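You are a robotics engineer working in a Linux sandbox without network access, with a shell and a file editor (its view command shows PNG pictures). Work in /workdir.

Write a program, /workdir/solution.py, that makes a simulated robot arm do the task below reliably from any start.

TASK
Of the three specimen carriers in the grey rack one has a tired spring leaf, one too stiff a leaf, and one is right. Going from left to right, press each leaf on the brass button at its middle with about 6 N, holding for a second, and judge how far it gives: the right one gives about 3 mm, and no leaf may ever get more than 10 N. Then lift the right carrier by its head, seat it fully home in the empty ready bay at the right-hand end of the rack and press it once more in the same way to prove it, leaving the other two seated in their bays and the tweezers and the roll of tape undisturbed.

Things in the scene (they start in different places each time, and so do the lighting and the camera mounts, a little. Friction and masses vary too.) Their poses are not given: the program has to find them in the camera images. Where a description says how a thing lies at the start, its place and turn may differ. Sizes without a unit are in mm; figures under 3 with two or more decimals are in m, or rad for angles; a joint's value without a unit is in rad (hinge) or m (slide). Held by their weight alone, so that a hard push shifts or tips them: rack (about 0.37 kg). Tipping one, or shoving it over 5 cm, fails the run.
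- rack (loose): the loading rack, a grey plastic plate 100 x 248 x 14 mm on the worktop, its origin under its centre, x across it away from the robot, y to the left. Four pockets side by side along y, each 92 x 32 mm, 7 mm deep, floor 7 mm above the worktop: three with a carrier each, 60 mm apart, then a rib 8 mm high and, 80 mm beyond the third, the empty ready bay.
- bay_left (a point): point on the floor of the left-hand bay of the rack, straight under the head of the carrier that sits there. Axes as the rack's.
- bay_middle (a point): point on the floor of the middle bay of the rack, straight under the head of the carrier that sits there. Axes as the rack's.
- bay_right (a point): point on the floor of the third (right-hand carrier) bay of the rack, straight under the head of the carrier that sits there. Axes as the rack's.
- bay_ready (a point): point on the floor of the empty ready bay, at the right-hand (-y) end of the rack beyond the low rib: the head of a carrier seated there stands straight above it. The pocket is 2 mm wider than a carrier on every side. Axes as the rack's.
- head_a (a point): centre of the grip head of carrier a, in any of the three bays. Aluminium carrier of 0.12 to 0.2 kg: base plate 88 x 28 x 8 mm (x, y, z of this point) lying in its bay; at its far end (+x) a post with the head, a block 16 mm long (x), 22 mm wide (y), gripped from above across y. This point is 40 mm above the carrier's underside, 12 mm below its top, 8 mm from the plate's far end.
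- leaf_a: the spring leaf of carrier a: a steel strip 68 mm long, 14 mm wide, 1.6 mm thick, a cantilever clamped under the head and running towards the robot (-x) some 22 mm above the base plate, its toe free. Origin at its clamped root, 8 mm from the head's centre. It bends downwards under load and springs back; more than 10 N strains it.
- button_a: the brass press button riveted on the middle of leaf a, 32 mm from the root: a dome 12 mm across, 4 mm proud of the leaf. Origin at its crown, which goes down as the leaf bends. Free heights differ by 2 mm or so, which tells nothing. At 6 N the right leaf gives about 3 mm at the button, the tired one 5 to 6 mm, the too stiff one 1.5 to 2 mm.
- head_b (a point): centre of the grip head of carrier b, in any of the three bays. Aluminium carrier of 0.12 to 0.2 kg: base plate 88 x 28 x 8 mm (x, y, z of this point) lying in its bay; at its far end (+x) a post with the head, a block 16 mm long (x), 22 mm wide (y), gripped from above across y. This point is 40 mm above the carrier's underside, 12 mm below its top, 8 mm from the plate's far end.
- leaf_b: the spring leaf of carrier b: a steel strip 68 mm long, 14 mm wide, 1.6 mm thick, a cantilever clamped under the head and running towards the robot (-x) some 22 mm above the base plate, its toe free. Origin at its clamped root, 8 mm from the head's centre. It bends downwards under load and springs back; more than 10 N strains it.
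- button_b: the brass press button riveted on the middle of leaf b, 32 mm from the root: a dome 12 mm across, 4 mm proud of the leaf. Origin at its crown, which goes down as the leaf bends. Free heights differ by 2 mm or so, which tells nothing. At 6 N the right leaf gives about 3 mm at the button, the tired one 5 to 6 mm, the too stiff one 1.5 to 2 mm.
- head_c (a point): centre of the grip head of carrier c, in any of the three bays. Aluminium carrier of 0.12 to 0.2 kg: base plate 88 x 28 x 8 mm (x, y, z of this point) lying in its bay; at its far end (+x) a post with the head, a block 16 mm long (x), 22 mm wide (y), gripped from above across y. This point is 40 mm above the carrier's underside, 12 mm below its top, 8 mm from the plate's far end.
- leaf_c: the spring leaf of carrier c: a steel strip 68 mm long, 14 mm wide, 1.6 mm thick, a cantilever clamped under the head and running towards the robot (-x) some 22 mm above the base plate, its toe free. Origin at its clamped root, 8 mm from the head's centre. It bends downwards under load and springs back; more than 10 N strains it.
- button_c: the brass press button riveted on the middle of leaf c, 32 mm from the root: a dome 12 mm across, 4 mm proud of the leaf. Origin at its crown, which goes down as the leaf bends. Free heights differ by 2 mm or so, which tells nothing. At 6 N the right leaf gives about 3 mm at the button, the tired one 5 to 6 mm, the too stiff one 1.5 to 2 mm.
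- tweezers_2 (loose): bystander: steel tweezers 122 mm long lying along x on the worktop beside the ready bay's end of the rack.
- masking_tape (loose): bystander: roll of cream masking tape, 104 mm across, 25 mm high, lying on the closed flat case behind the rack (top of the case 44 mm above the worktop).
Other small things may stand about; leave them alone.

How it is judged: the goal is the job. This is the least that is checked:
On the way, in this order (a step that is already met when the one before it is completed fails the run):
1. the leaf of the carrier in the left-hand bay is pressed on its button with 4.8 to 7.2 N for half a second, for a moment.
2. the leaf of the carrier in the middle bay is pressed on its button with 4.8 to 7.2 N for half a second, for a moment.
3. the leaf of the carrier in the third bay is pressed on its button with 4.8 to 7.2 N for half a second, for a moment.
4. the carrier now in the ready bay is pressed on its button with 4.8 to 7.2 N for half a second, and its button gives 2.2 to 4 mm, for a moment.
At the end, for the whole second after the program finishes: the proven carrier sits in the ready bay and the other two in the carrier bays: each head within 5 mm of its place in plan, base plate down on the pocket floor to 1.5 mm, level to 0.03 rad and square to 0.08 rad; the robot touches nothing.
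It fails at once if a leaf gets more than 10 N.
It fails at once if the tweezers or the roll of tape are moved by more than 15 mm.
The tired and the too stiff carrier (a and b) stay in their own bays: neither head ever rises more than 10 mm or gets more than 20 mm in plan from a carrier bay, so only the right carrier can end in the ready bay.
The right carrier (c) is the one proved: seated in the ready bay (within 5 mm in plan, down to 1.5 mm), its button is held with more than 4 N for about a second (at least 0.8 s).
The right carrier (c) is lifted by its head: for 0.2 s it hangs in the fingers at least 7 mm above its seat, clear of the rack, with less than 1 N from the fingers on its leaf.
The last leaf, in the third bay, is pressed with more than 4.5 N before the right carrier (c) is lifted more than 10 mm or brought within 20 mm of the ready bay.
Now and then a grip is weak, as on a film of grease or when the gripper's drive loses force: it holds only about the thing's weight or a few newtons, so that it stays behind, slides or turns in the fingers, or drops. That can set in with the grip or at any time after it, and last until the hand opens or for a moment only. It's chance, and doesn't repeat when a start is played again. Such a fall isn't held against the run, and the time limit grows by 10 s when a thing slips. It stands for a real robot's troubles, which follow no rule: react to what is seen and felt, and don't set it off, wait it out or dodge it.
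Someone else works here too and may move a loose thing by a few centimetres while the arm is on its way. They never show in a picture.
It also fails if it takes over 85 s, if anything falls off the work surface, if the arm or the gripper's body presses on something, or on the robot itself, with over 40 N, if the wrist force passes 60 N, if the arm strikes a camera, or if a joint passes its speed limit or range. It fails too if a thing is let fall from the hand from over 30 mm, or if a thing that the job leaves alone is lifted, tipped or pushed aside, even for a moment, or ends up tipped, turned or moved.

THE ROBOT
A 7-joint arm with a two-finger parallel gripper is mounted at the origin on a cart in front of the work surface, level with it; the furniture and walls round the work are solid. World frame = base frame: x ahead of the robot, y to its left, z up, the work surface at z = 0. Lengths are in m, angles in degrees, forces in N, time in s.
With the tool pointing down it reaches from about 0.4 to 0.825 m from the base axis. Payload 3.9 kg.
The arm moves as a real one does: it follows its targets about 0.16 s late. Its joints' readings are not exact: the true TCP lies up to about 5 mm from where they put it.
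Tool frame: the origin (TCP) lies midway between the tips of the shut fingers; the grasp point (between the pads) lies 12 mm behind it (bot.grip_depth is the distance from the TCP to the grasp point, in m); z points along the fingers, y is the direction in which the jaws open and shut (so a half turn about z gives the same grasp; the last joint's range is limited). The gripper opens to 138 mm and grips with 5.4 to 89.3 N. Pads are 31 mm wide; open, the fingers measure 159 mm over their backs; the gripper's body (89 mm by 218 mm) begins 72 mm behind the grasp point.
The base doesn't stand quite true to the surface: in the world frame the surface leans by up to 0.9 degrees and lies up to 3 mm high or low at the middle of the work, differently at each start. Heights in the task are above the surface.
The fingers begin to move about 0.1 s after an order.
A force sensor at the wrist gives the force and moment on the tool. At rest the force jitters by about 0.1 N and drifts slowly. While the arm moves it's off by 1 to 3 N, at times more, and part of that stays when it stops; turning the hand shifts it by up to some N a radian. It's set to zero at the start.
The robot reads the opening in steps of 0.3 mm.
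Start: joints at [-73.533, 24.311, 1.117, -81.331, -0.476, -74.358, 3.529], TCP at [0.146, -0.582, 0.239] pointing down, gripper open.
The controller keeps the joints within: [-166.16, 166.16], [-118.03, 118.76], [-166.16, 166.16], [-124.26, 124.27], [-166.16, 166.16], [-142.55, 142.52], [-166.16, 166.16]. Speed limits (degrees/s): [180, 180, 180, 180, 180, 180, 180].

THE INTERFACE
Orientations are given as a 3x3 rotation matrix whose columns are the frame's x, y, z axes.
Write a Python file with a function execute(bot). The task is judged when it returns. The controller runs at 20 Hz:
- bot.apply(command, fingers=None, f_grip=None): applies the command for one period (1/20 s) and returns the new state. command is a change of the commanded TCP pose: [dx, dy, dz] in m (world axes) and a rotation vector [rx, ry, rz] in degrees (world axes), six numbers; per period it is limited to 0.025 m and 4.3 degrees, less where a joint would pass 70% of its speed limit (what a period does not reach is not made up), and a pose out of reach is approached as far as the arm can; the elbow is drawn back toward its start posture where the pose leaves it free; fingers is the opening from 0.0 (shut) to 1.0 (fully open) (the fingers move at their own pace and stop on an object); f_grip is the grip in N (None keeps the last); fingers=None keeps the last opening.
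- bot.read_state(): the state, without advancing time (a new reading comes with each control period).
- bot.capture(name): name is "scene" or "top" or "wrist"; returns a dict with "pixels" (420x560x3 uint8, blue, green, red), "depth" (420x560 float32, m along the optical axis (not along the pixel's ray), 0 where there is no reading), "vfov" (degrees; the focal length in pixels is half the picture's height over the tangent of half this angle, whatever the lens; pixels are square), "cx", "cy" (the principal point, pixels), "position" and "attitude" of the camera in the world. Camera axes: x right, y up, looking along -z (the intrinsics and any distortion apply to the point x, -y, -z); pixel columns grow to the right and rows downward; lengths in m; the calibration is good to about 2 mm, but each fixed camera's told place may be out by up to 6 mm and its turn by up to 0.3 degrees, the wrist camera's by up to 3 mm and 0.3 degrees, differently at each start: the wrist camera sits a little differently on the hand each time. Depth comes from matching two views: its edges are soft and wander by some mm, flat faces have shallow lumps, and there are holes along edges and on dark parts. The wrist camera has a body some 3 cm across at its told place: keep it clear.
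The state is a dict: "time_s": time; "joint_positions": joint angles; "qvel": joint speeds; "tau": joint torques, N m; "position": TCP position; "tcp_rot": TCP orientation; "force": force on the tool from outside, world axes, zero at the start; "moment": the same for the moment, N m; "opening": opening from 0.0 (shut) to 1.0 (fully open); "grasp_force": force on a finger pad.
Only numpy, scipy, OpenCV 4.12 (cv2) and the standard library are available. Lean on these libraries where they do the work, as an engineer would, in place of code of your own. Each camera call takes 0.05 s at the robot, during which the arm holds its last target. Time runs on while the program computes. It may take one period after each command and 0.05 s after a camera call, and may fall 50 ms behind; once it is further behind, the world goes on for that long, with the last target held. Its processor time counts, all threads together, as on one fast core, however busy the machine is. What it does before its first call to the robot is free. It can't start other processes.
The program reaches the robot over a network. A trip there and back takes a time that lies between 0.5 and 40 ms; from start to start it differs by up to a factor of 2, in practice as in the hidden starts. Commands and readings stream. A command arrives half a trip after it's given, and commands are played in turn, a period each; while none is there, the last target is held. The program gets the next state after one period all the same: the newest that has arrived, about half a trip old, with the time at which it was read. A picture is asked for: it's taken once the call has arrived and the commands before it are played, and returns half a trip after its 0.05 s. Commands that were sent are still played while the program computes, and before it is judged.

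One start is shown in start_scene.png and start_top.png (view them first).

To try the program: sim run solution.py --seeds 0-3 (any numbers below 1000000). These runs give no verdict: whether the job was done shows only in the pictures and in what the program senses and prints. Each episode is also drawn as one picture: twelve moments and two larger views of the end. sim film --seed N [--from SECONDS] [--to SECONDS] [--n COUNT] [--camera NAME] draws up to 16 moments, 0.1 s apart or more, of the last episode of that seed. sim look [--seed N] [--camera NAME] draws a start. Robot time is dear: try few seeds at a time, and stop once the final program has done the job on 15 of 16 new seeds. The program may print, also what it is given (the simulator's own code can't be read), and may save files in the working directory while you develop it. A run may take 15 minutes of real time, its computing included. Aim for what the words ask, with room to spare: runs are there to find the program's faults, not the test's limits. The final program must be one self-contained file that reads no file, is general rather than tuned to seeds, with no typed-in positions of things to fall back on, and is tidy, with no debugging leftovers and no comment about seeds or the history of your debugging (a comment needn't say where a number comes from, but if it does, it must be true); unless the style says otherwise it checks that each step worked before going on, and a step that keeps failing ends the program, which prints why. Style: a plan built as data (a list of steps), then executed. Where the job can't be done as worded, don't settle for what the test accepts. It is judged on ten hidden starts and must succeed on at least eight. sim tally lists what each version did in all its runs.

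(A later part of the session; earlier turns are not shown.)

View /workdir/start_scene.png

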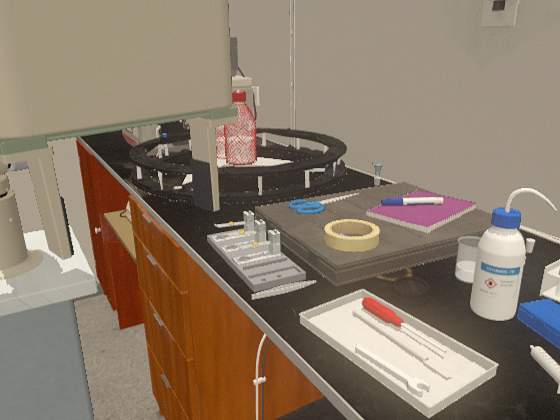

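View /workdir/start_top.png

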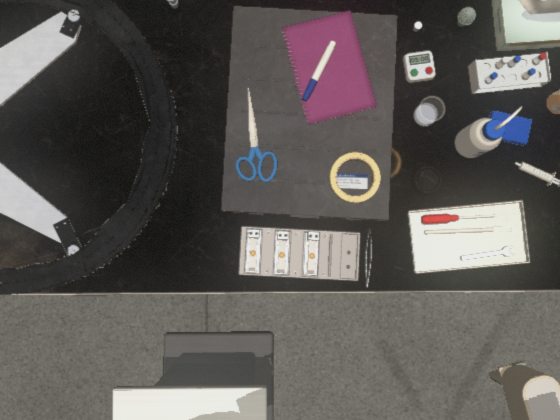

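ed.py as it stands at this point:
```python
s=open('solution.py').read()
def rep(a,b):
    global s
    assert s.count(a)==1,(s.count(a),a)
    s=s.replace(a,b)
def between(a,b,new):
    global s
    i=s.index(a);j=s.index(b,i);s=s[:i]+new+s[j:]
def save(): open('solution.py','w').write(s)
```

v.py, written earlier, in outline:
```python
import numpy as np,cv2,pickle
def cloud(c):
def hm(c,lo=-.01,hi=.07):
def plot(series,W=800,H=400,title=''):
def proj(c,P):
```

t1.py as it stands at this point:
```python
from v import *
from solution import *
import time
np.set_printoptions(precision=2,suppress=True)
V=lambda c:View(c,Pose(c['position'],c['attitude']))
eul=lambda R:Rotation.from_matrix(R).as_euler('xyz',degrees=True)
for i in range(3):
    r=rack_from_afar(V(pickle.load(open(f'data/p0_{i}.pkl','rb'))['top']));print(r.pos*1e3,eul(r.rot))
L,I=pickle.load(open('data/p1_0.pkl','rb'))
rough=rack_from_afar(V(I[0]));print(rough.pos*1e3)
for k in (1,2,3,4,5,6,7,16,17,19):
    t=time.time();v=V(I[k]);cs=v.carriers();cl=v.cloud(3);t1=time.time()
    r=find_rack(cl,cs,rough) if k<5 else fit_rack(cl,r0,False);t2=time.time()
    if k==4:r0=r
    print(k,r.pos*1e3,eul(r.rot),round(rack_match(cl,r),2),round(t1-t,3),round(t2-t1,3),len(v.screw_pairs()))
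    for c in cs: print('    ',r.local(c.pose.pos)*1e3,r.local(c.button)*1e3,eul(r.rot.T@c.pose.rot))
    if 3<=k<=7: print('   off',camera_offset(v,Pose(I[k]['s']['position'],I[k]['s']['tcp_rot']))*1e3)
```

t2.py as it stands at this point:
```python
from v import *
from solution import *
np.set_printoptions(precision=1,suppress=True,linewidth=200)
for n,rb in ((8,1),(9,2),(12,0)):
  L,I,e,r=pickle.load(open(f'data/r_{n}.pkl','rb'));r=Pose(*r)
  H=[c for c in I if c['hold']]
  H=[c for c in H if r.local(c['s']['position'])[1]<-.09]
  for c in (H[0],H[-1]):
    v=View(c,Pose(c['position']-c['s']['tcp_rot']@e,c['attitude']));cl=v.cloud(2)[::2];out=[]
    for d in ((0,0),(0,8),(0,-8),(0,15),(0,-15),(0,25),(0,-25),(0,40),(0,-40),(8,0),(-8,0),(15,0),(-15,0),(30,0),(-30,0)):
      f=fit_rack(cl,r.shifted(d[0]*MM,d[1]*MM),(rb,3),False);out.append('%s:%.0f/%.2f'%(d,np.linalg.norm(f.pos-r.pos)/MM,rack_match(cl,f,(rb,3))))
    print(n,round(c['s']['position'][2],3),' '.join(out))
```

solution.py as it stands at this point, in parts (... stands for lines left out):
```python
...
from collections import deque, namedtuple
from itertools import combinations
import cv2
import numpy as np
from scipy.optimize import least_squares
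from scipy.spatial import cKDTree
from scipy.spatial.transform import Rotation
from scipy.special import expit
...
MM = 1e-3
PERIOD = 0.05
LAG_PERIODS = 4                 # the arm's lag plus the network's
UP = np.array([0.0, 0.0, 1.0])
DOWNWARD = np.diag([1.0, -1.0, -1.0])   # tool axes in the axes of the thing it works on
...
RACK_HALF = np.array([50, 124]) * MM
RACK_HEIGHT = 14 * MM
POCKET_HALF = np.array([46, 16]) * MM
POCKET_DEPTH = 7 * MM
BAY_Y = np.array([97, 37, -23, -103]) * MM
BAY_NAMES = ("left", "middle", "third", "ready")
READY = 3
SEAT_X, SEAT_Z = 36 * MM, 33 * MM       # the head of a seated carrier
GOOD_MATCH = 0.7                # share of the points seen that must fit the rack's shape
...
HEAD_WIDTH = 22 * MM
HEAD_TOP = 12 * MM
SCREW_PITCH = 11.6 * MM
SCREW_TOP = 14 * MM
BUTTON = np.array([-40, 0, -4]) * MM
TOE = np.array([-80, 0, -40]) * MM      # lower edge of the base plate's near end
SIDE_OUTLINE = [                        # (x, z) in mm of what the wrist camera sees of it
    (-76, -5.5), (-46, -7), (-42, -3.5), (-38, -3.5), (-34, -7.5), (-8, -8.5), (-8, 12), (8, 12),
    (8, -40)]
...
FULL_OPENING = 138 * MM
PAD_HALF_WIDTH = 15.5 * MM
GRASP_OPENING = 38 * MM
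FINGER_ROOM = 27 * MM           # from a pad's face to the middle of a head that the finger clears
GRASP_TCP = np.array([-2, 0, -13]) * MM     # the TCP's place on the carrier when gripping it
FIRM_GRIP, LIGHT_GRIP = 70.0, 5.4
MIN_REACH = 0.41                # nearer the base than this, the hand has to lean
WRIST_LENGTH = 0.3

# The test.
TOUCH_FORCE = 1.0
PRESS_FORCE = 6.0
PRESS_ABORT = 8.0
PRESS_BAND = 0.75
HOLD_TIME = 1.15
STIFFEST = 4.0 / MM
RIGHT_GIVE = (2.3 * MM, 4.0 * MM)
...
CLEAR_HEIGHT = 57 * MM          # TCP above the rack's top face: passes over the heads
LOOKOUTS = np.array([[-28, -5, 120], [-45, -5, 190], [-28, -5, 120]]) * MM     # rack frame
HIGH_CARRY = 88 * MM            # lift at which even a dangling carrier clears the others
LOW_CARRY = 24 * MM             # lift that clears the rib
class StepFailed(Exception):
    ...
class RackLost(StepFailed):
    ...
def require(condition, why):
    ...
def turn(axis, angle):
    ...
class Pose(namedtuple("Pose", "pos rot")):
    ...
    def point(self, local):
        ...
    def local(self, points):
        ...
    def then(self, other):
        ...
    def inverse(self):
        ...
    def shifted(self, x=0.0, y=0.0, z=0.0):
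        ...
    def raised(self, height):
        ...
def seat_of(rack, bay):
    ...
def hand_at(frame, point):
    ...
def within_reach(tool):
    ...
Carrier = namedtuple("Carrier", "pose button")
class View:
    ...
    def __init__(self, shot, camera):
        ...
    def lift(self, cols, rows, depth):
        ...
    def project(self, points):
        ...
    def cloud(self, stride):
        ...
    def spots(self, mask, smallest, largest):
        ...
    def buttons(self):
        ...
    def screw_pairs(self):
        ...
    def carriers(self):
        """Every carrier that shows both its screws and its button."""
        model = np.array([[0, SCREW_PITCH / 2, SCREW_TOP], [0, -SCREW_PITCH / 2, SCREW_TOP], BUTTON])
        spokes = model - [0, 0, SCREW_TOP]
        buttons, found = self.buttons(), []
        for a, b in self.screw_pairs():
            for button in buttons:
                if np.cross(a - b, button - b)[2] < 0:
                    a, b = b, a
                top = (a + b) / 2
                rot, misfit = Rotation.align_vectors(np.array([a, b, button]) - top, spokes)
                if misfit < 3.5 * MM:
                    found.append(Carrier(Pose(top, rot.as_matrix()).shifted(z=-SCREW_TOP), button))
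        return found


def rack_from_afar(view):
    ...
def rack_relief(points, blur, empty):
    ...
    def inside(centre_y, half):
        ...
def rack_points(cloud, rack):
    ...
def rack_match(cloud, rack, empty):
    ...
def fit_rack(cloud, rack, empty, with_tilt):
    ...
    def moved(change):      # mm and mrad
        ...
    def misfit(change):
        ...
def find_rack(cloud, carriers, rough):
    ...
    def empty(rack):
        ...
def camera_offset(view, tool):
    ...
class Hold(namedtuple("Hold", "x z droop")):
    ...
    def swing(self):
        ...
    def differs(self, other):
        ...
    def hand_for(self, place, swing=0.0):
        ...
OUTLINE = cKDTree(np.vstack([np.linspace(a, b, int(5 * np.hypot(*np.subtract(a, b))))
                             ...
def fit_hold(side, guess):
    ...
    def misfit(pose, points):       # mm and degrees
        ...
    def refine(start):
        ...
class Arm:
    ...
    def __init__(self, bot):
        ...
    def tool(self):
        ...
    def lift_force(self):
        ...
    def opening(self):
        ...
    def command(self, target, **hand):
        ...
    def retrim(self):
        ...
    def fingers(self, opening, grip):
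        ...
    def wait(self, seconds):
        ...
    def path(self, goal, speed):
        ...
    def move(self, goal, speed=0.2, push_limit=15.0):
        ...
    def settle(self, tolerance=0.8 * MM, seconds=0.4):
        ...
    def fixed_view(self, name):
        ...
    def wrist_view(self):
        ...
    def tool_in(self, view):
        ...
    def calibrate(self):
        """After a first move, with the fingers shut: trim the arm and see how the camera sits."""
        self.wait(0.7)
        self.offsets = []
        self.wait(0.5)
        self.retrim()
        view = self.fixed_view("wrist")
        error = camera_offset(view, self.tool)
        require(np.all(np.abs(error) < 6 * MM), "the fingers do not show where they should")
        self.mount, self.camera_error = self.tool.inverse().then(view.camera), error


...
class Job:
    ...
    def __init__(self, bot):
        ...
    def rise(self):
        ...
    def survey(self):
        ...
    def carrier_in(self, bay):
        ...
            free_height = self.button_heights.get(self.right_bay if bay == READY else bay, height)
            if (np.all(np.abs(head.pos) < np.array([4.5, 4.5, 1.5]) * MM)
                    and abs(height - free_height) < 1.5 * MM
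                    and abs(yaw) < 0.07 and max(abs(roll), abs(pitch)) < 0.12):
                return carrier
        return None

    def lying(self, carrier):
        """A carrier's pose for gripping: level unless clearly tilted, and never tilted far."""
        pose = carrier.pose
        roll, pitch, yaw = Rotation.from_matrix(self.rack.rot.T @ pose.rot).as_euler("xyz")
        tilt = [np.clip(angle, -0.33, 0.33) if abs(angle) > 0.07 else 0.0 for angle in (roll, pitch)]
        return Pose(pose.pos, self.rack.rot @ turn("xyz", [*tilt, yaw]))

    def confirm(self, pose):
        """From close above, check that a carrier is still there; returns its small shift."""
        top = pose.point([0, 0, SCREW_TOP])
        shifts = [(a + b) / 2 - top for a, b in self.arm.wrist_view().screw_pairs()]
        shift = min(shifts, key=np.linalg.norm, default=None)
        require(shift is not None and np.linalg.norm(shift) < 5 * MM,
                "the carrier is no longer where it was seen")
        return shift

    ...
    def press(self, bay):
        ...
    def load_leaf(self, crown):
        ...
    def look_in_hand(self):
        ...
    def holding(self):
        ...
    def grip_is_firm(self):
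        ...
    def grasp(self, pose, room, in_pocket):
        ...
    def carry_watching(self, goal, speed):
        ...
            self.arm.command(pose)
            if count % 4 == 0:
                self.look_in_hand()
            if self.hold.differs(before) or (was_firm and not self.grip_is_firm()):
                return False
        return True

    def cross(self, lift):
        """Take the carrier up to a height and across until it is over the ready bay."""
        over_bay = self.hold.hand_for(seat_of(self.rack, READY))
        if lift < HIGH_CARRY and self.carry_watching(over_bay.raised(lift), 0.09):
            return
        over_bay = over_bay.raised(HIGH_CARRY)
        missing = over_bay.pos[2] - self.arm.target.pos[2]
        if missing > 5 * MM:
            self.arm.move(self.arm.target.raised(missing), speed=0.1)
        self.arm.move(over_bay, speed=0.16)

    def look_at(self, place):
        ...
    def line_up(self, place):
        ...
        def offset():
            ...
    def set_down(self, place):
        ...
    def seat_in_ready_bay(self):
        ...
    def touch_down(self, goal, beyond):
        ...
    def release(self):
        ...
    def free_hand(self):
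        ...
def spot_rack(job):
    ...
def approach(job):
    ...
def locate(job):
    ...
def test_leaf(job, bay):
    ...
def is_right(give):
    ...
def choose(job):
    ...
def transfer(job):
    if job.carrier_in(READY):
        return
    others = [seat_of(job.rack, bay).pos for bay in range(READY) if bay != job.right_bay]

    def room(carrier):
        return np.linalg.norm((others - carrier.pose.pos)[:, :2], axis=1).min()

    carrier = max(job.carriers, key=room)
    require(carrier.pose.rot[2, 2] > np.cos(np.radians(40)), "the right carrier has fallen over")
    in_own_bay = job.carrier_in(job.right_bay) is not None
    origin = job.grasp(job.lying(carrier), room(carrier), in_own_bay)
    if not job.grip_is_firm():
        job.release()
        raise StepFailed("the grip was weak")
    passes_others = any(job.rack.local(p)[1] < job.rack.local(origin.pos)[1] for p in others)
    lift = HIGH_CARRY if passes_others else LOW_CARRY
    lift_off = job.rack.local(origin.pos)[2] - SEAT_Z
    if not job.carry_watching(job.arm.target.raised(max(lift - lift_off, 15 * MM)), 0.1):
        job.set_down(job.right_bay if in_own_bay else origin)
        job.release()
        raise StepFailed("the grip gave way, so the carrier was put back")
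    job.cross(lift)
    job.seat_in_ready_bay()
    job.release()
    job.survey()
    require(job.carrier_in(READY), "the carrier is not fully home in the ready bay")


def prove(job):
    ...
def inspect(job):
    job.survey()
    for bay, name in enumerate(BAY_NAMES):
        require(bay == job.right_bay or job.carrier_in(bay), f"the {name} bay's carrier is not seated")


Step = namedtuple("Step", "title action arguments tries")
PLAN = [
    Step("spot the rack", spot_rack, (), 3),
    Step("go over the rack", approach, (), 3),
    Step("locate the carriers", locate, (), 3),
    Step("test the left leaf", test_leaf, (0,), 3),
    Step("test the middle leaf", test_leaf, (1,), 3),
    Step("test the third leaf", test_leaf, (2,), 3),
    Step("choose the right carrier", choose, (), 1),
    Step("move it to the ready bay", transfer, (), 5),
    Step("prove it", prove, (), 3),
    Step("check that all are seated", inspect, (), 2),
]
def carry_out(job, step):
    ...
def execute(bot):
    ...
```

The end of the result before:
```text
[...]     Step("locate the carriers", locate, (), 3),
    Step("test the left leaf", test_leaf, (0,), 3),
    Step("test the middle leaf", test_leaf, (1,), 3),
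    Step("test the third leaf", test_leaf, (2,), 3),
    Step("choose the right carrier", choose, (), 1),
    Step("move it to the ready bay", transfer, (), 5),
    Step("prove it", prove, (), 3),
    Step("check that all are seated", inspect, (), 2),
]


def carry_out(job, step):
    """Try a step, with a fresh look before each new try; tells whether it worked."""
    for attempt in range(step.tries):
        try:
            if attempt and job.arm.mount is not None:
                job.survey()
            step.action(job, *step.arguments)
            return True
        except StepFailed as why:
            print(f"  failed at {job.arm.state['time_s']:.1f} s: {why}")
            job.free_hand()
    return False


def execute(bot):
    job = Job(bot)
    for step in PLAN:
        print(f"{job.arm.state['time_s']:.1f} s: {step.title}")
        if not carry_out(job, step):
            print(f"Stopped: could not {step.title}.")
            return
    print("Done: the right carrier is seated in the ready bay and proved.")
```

```bash
cd /workdir; python3 - <<'E'
from ed import *
rep("np.all(np.abs(error) < 6 * MM)","np.all(np.abs(error) < 8 * MM)")
rep('''    def cross(self, lift):''','''    def lift(self, height):
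        """Lift the carrier, only a little at first to see it come along; False if it slips."""
        before, top = self.hold, self.arm.target.raised(height)
        if not self.carry_watching(self.arm.target.raised(10 * MM), 0.05):
            return False
        self.arm.wait(LAG_PERIODS * PERIOD)
        self.look_in_hand()
        return (self.grip_is_firm() and not self.hold.differs(before)
                and self.carry_watching(top, 0.1))

    def cross(self, lift):''')
rep("job.carry_watching(job.arm.target.raised(max(lift - lift_off, 15 * MM)), 0.1)","job.lift(max(lift - lift_off, 15 * MM))")
between("    def lying(self","    def confirm",'''    def grip_frame(self, carrier, max_tilt):
        """A carrier's pose for gripping: level with the rack unless it is clearly tilted."""
        pos, rot = carrier.pose
        *tilt, yaw = Rotation.from_matrix(self.rack.rot.T @ rot).as_euler("xyz")
        tilt = np.where(np.abs(tilt) > 0.07, np.clip(tilt, -max_tilt, max_tilt), 0.0)
        return Pose(pos, self.rack.rot @ turn("xyz", [*tilt, yaw]))

''')
rep("    origin = job.grasp(job.lying(carrier), room(carrier), in_own_bay)","    origin = job.grip_frame(carrier, 0.0 if in_own_bay else MAX_HAND_TILT)\n    origin = job.grasp(origin, room(carrier), in_own_bay)")
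rep("WRIST_LENGTH = 0.3\n","WRIST_LENGTH = 0.3\nMAX_HAND_TILT = 0.33            # keeps the gripper's body above the things round the rack\n")
rep('''        require(bay == job.right_bay or job.carrier_in(bay), f"the {name} bay's carrier is not seated")''','''        require(bay == job.right_bay or job.carrier_in(bay),
                f"the {name} bay's carrier is not seated")''')
rep("        model = np.array([[0, SCREW_PITCH / 2, SCREW_TOP], [0, -SCREW_PITCH / 2, SCREW_TOP], BUTTON])\n        spokes = model - [0, 0, SCREW_TOP]\n","        spokes = [[0, SCREW_PITCH / 2, 0], [0, -SCREW_PITCH / 2, 0], BUTTON - [0, 0, SCREW_TOP]]\n")
save()
E
python3 - <<'E'
from v import *
import solution as S
from solution import *
V=lambda c:View(c,Pose(c['position'],c['attitude']))
sets=[pickle.load(open('data/p1_0.pkl','rb'))[1][:5]]+[pickle.load(open(f'data/r_{n}.pkl','rb'))[1][:3] for n in (0,1)]
for I in sets:
  rough=rack_from_afar(V(I[0]));v=V(I[-1]);cl=v.cloud(1);r=find_rack(v.cloud(3),v.carriers(),rough);q=r.local(cl)*1e3
  q=q[(abs(q[:,0])<35)&(q[:,2]<3)];ys=np.arange(-130,-80,.5);h=np.array([np.median(q[abs(q[:,1]-y)<.5,2]) for y in ys])
  print([round(ys[i]+.25,1) for l in (-7,) for i in np.flatnonzero(np.diff(h>l))][:1],[round(ys[i]+.25,1) for i in np.flatnonzero(np.diff(h>-3.5))])
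E
sim film --seed 6 --from 11 --to 16 --n 4 --camera wrist
```

View /workdir/pics/film_33_6.png

```text
[np.float64(-126.2)] [np.float64(-124.2), np.float64(-119.2), np.float64(-87.2)]
[np.float64(-126.8)] [np.float64(-124.8), np.float64(-118.8), np.float64(-87.2)]
[np.float64(-126.2)] [np.float64(-124.2), np.float64(-118.8), np.float64(-86.8)]
picture: /workdir/pics/part_2_6.png
```

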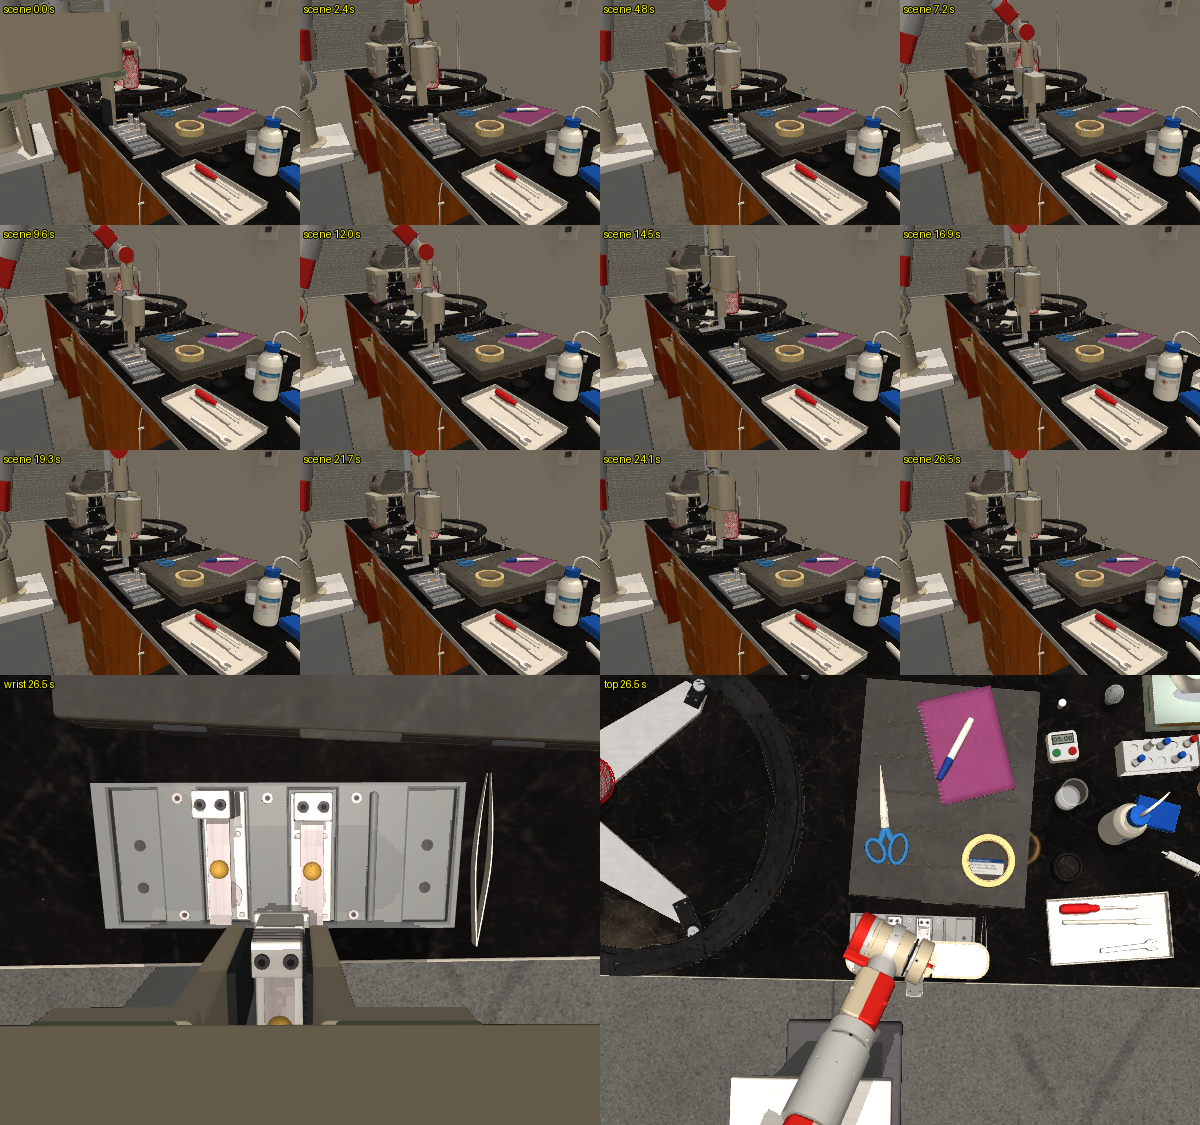

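```bash
cd /workdir; rm -f data/r_*; cat > f.py <<'E'

def shove(job,dx,dy):
    d=np.array([dx,dy,0])*MM;job.rack=Pose(job.rack.pos+d,job.rack.rot)
    job.carriers=[Carrier(Pose(c.pose.pos+d,c.pose.rot),c.button+d) for c in job.carriers]
PLAN.insert(4,Step('SHOVE',shove,(10,28),1))
PLAN.insert(1,Step('SHOVE',shove,(30,-25),1))
_c=Job.cross
def cross(s,l):
    if not hasattr(s,'sh'): s.sh=1;shove(s,5,-45)
    _c(s,l)
Job.cross=cross
E
python3 mk.py f.py; sim run dev.py --seeds 7 | grep -v 'hold.*grip 70'
```

```text
seed 7: ran (56.37 s, 0.42 s of it while the program computed)
  peaks (forces smoothed over 0.04 s; joint_speed as a share of its limit): {'wrist_N': 5.89, 'joint_speed': 0.16}
  printed:
    0.0 s: spot the rack
    0.1 s: SHOVE
    0.1 s: go over the rack
    3.8 s: locate the carriers
         rack [ 428.9 -130.    14.6] [ 0.78  0.43 -2.59] [[34.8, 97.8, 32.8], [36.2, 36.9, 32.8], [35.3, -22.7, 32.9]]
    4.5 s: test the left leaf
         confirm [-1.   0.5 -0. ]
         confirm [-0.8  0.4  0.1]
      held 5.7 N (peak 6.0 N), give 3.4 mm
         confirm [-0.2  0.3  0.1]
    12.7 s: SHOVE
    12.7 s: test the middle leaf
      failed at 13.8 s: the carrier is no longer where it was seen
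         rack [ 428.3 -130.6   14.6] [ 0.62  0.3  -2.43] [[35.8, 98.0, 33.1], [36.7, 37.7, 33.2], [35.7, -22.5, 33.2]]
         confirm [-0.2 -0.  -0.5]
         confirm [ 0.5  0.1 -0.1]
      held 5.8 N (peak 5.9 N), give 2.0 mm
         confirm [ 0.6  0.2 -0.1]
    22.9 s: test the third leaf
         confirm [ 0.3  0.2 -0.2]
         confirm [ 0.4  0.2 -0.3]
      held 5.6 N (peak 5.8 N), give 5.7 mm
         confirm [ 1.4  0.1 -0.2]
    31.3 s: choose the right carrier
      left is right, third tired, middle too stiff
    31.3 s: move it to the ready bay
         confirm [0.3 0.5 0.1]
         track [-5.5 46.1 -0.6]
         track [-0.1 -0.6 -0.1]
         rack [ 428.8 -130.3   14.5] [ 0.64  0.35 -2.31] [[35.2, -103.3, 32.9], [33.7, 37.9, 32.9], [33.6, -21.7, 32.9]]
    45.5 s: prove it
         confirm [ 0.4  0.4 -0.2]
         confirm [ 0.4  0.1 -0.1]
      held 5.8 N (peak 6.0 N), give 3.4 mm
         confirm [ 0.8  0.2 -0. ]
    53.8 s: check that all are seated
         rack [ 428.7 -129.8   14.6] [ 0.6   0.33 -2.44] [[33.8, 37.4, 33.0], [33.8, -22.0, 32.9], [33.8, -101.9, 32.9]]
    Done: the right carrier is seated in the ready bay and proved.
    data/r_0.pkl [-1.81868031 -0.7         0.        ]
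seed 7 drawn, picture: /workdir/pics/film_34_7.png
1 run
```

```bash
cd /workdir; sed -n 1,100p solution.py; awk 'length>100{print FILENAME": "FNR}' solution.py; python3 -m pyflakes solution.py 2>&1 | head -5
```

```bash
cd /workdir; sim run solution.py --seeds 100-107 > fin1.txt; grep -v -E '^ +[0-9.]+ s: ' fin1.txt | grep -v -e printed -e drawn
```

```text
"""Test three spring-leaf carriers, move the right one to the ready bay and prove it there.

The job is the list PLAN at the end of this file. Every step checks its own result and raises
StepFailed if it did not work; it is then tried again after a fresh look at the rack.
Lengths are in m, angles in rad and forces in N.
"""
from collections import deque, namedtuple
from itertools import combinations

import cv2
import numpy as np
from scipy.optimize import least_squares
from scipy.spatial import cKDTree
from scipy.spatial.transform import Rotation
from scipy.special import expit

cv2.setNumThreads(1)

MM = 1e-3
PERIOD = 0.05
LAG_PERIODS = 4                 # the arm's lag plus the network's
UP = np.array([0.0, 0.0, 1.0])
DOWNWARD = np.diag([1.0, -1.0, -1.0])   # tool axes in the axes of the thing it works on

# The rack, in a frame at the middle of its top face.
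RACK_HALF = np.array([50, 124]) * MM
RACK_HEIGHT = 14 * MM
POCKET_HALF = np.array([46, 16]) * MM
POCKET_DEPTH = 7 * MM
BAY_Y = np.array([97, 37, -23, -103]) * MM
BAY_NAMES = ("left", "middle", "third", "ready")
READY = 3
SEAT_X, SEAT_Z = 36 * MM, 33 * MM       # the head of a seated carrier
GOOD_MATCH = 0.7                # share of the points seen that must fit the rack's shape

# A carrier, in a frame at the centre of its head.
HEAD_WIDTH = 22 * MM
HEAD_TOP = 12 * MM
SCREW_PITCH = 11.6 * MM
SCREW_TOP = 14 * MM
BUTTON = np.array([-40, 0, -4]) * MM
TOE = np.array([-80, 0, -40]) * MM      # lower edge of the base plate's near end
SIDE_OUTLINE = [                        # (x, z) in mm of what the wrist camera sees of it
    (-76, -5.5), (-46, -7), (-42, -3.5), (-38, -3.5), (-34, -7.5), (-8, -8.5), (-8, 12), (8, 12),
    (8, -40)]

# The hand.
FULL_OPENING = 138 * MM
PAD_HALF_WIDTH = 15.5 * MM
GRASP_OPENING = 38 * MM
FINGER_ROOM = 27 * MM           # from a pad's face to the middle of a head that the finger clears
GRASP_TCP = np.array([-2, 0, -13]) * MM     # the TCP's place on the carrier when gripping it
FIRM_GRIP, LIGHT_GRIP = 70.0, 5.4
MIN_REACH = 0.41                # nearer the base than this, the hand has to lean
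WRIST_LENGTH = 0.3
MAX_HAND_TILT = 0.33            # keeps the gripper's body above the things round the rack

# The test.
TOUCH_FORCE = 1.0
PRESS_FORCE = 6.0
PRESS_ABORT = 8.0
PRESS_BAND = 0.75
HOLD_TIME = 1.15
STIFFEST = 4.0 / MM
RIGHT_GIVE = (2.3 * MM, 4.0 * MM)

# Moving about.
CLEAR_HEIGHT = 57 * MM          # TCP above the rack's top face: passes over the heads
LOOKOUTS = np.array([[-28, -5, 120], [-45, -5, 190], [-28, -5, 120]]) * MM     # rack frame
HIGH_CARRY = 88 * MM            # lift at which even a dangling carrier clears the others
LOW_CARRY = 24 * MM             # lift that clears the rib


class StepFailed(Exception):
    """A step did not do what it should."""


class RackLost(StepFailed):
    """The rack is not found where it was last seen."""


def require(condition, why):
    if not condition:
        raise StepFailed(why)


# ---------------------------------------------------------------- geometry

def turn(axis, angle):
    return Rotation.from_euler(axis, angle).as_matrix()


class Pose(namedtuple("Pose", "pos rot")):
    """A frame: its origin and its axes in the parent frame."""

    def point(self, local):
        return np.asarray(local) @ self.rot.T + self.pos

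    def local(self, points):
        return (points - self.pos) @ self.rot
```

```text
seed 100: ran (55.28 s, 0.05 s of it while the program computed)
  peaks (forces smoothed over 0.04 s; joint_speed as a share of its limit): {'wrist_N': 5.93, 'joint_speed': 0.19}
      held 5.7 N (peak 5.9 N), give 2.1 mm
      held 5.7 N (peak 5.9 N), give 5.8 mm
      held 5.8 N (peak 5.9 N), give 3.6 mm
      third is right, middle tired, left too stiff
      failed at 44.3 s: the carrier is no longer where it was seen
      failed at 49.1 s: the carrier is no longer where it was seen
      failed at 54.0 s: the carrier is no longer where it was seen
    Stopped: could not prove it.
seed 101: ran (55.04 s, 0.05 s of it while the program computed)
  peaks (forces smoothed over 0.04 s; joint_speed as a share of its limit): {'wrist_N': 6.11, 'joint_speed': 0.15}
      held 5.8 N (peak 6.0 N), give 3.3 mm
      held 5.7 N (peak 5.9 N), give 2.0 mm
      held 5.7 N (peak 5.9 N), give 5.7 mm
      left is right, third tired, middle too stiff
      held 5.7 N (peak 5.9 N), give 3.5 mm
    Done: the right carrier is seated in the ready bay and proved.
seed 102: ran (51.33 s, 0.05 s of it while the program computed)
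  peaks (forces smoothed over 0.04 s; joint_speed as a share of its limit): {'wrist_N': 5.81, 'joint_speed': 0.19}
      held 6.0 N (peak 6.2 N), give 3.3 mm
      held 5.8 N (peak 6.0 N), give 5.7 mm
      held 6.3 N (peak 6.5 N), give 1.9 mm
      left is right, middle tired, third too stiff
      held 6.0 N (peak 6.2 N), give 3.1 mm
    Done: the right carrier is seated in the ready bay and proved.
seed 103: ran (52.34 s, 0.06 s of it while the program computed)
  peaks (forces smoothed over 0.04 s; joint_speed as a share of its limit): {'wrist_N': 6.08, 'joint_speed': 0.15}
      held 5.8 N (peak 6.1 N), give 5.7 mm
      held 5.8 N (peak 5.9 N), give 2.0 mm
      held 5.6 N (peak 5.9 N), give 3.5 mm
      third is right, left tired, middle too stiff
      held 5.7 N (peak 5.9 N), give 3.6 mm
    Done: the right carrier is seated in the ready bay and proved.
seed 104: ran (62.29 s)
  peaks (forces smoothed over 0.04 s; joint_speed as a share of its limit): {'wrist_N': 5.85, 'joint_speed': 0.19}
      held 6.1 N (peak 6.3 N), give 3.2 mm
      held 5.8 N (peak 6.0 N), give 5.7 mm
      held 6.2 N (peak 6.5 N), give 2.1 mm
      left is right, middle tired, third too stiff
      held 6.2 N (peak 6.4 N), give 3.3 mm
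      failed at 50.2 s: the carrier is no longer where it was seen
      held 6.0 N (peak 6.2 N), give 3.4 mm
    Done: the right carrier is seated in the ready bay and proved.
seed 105: ran (53.63 s, 0.05 s of it while the program computed)
  peaks (forces smoothed over 0.04 s; joint_speed as a share of its limit): {'wrist_N': 5.79, 'joint_speed': 0.18}
      held 6.5 N (peak 6.7 N), give 2.0 mm
      held 5.8 N (peak 6.0 N), give 3.3 mm
      held 5.9 N (peak 6.1 N), give 5.8 mm
      middle is right, third tired, left too stiff
      held 6.0 N (peak 6.2 N), give 3.4 mm
    Done: the right carrier is seated in the ready bay and proved.
seed 106: ran (79.91 s, 0.06 s of it while the program computed)
  peaks (forces smoothed over 0.04 s; joint_speed as a share of its limit): {'wrist_N': 5.64, 'joint_speed': 0.14}
      held 6.2 N (peak 6.5 N), give 3.3 mm
      held 5.8 N (peak 6.0 N), give 5.7 mm
      failed at 33.4 s: the force on the leaf did not settle at the test force
      failed at 46.0 s: the force on the leaf did not settle at the test force
      held 6.3 N (peak 6.6 N), give 2.1 mm
      left is right, middle tired, third too stiff
      held 6.1 N (peak 6.4 N), give 3.3 mm
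    Done: the right carrier is seated in the ready bay and proved.
seed 107: ran (51.29 s)
  peaks (forces smoothed over 0.04 s; joint_speed as a share of its limit): {'wrist_N': 5.38, 'joint_speed': 0.13}
      held 5.8 N (peak 6.1 N), give 5.5 mm
      held 6.1 N (peak 6.2 N), give 2.1 mm
      held 6.1 N (peak 6.3 N), give 3.3 mm
      third is right, left tired, middle too stiff
      held 6.2 N (peak 6.4 N), give 3.2 mm
    Done: the right carrier is seated in the ready bay and proved.
8 run
```

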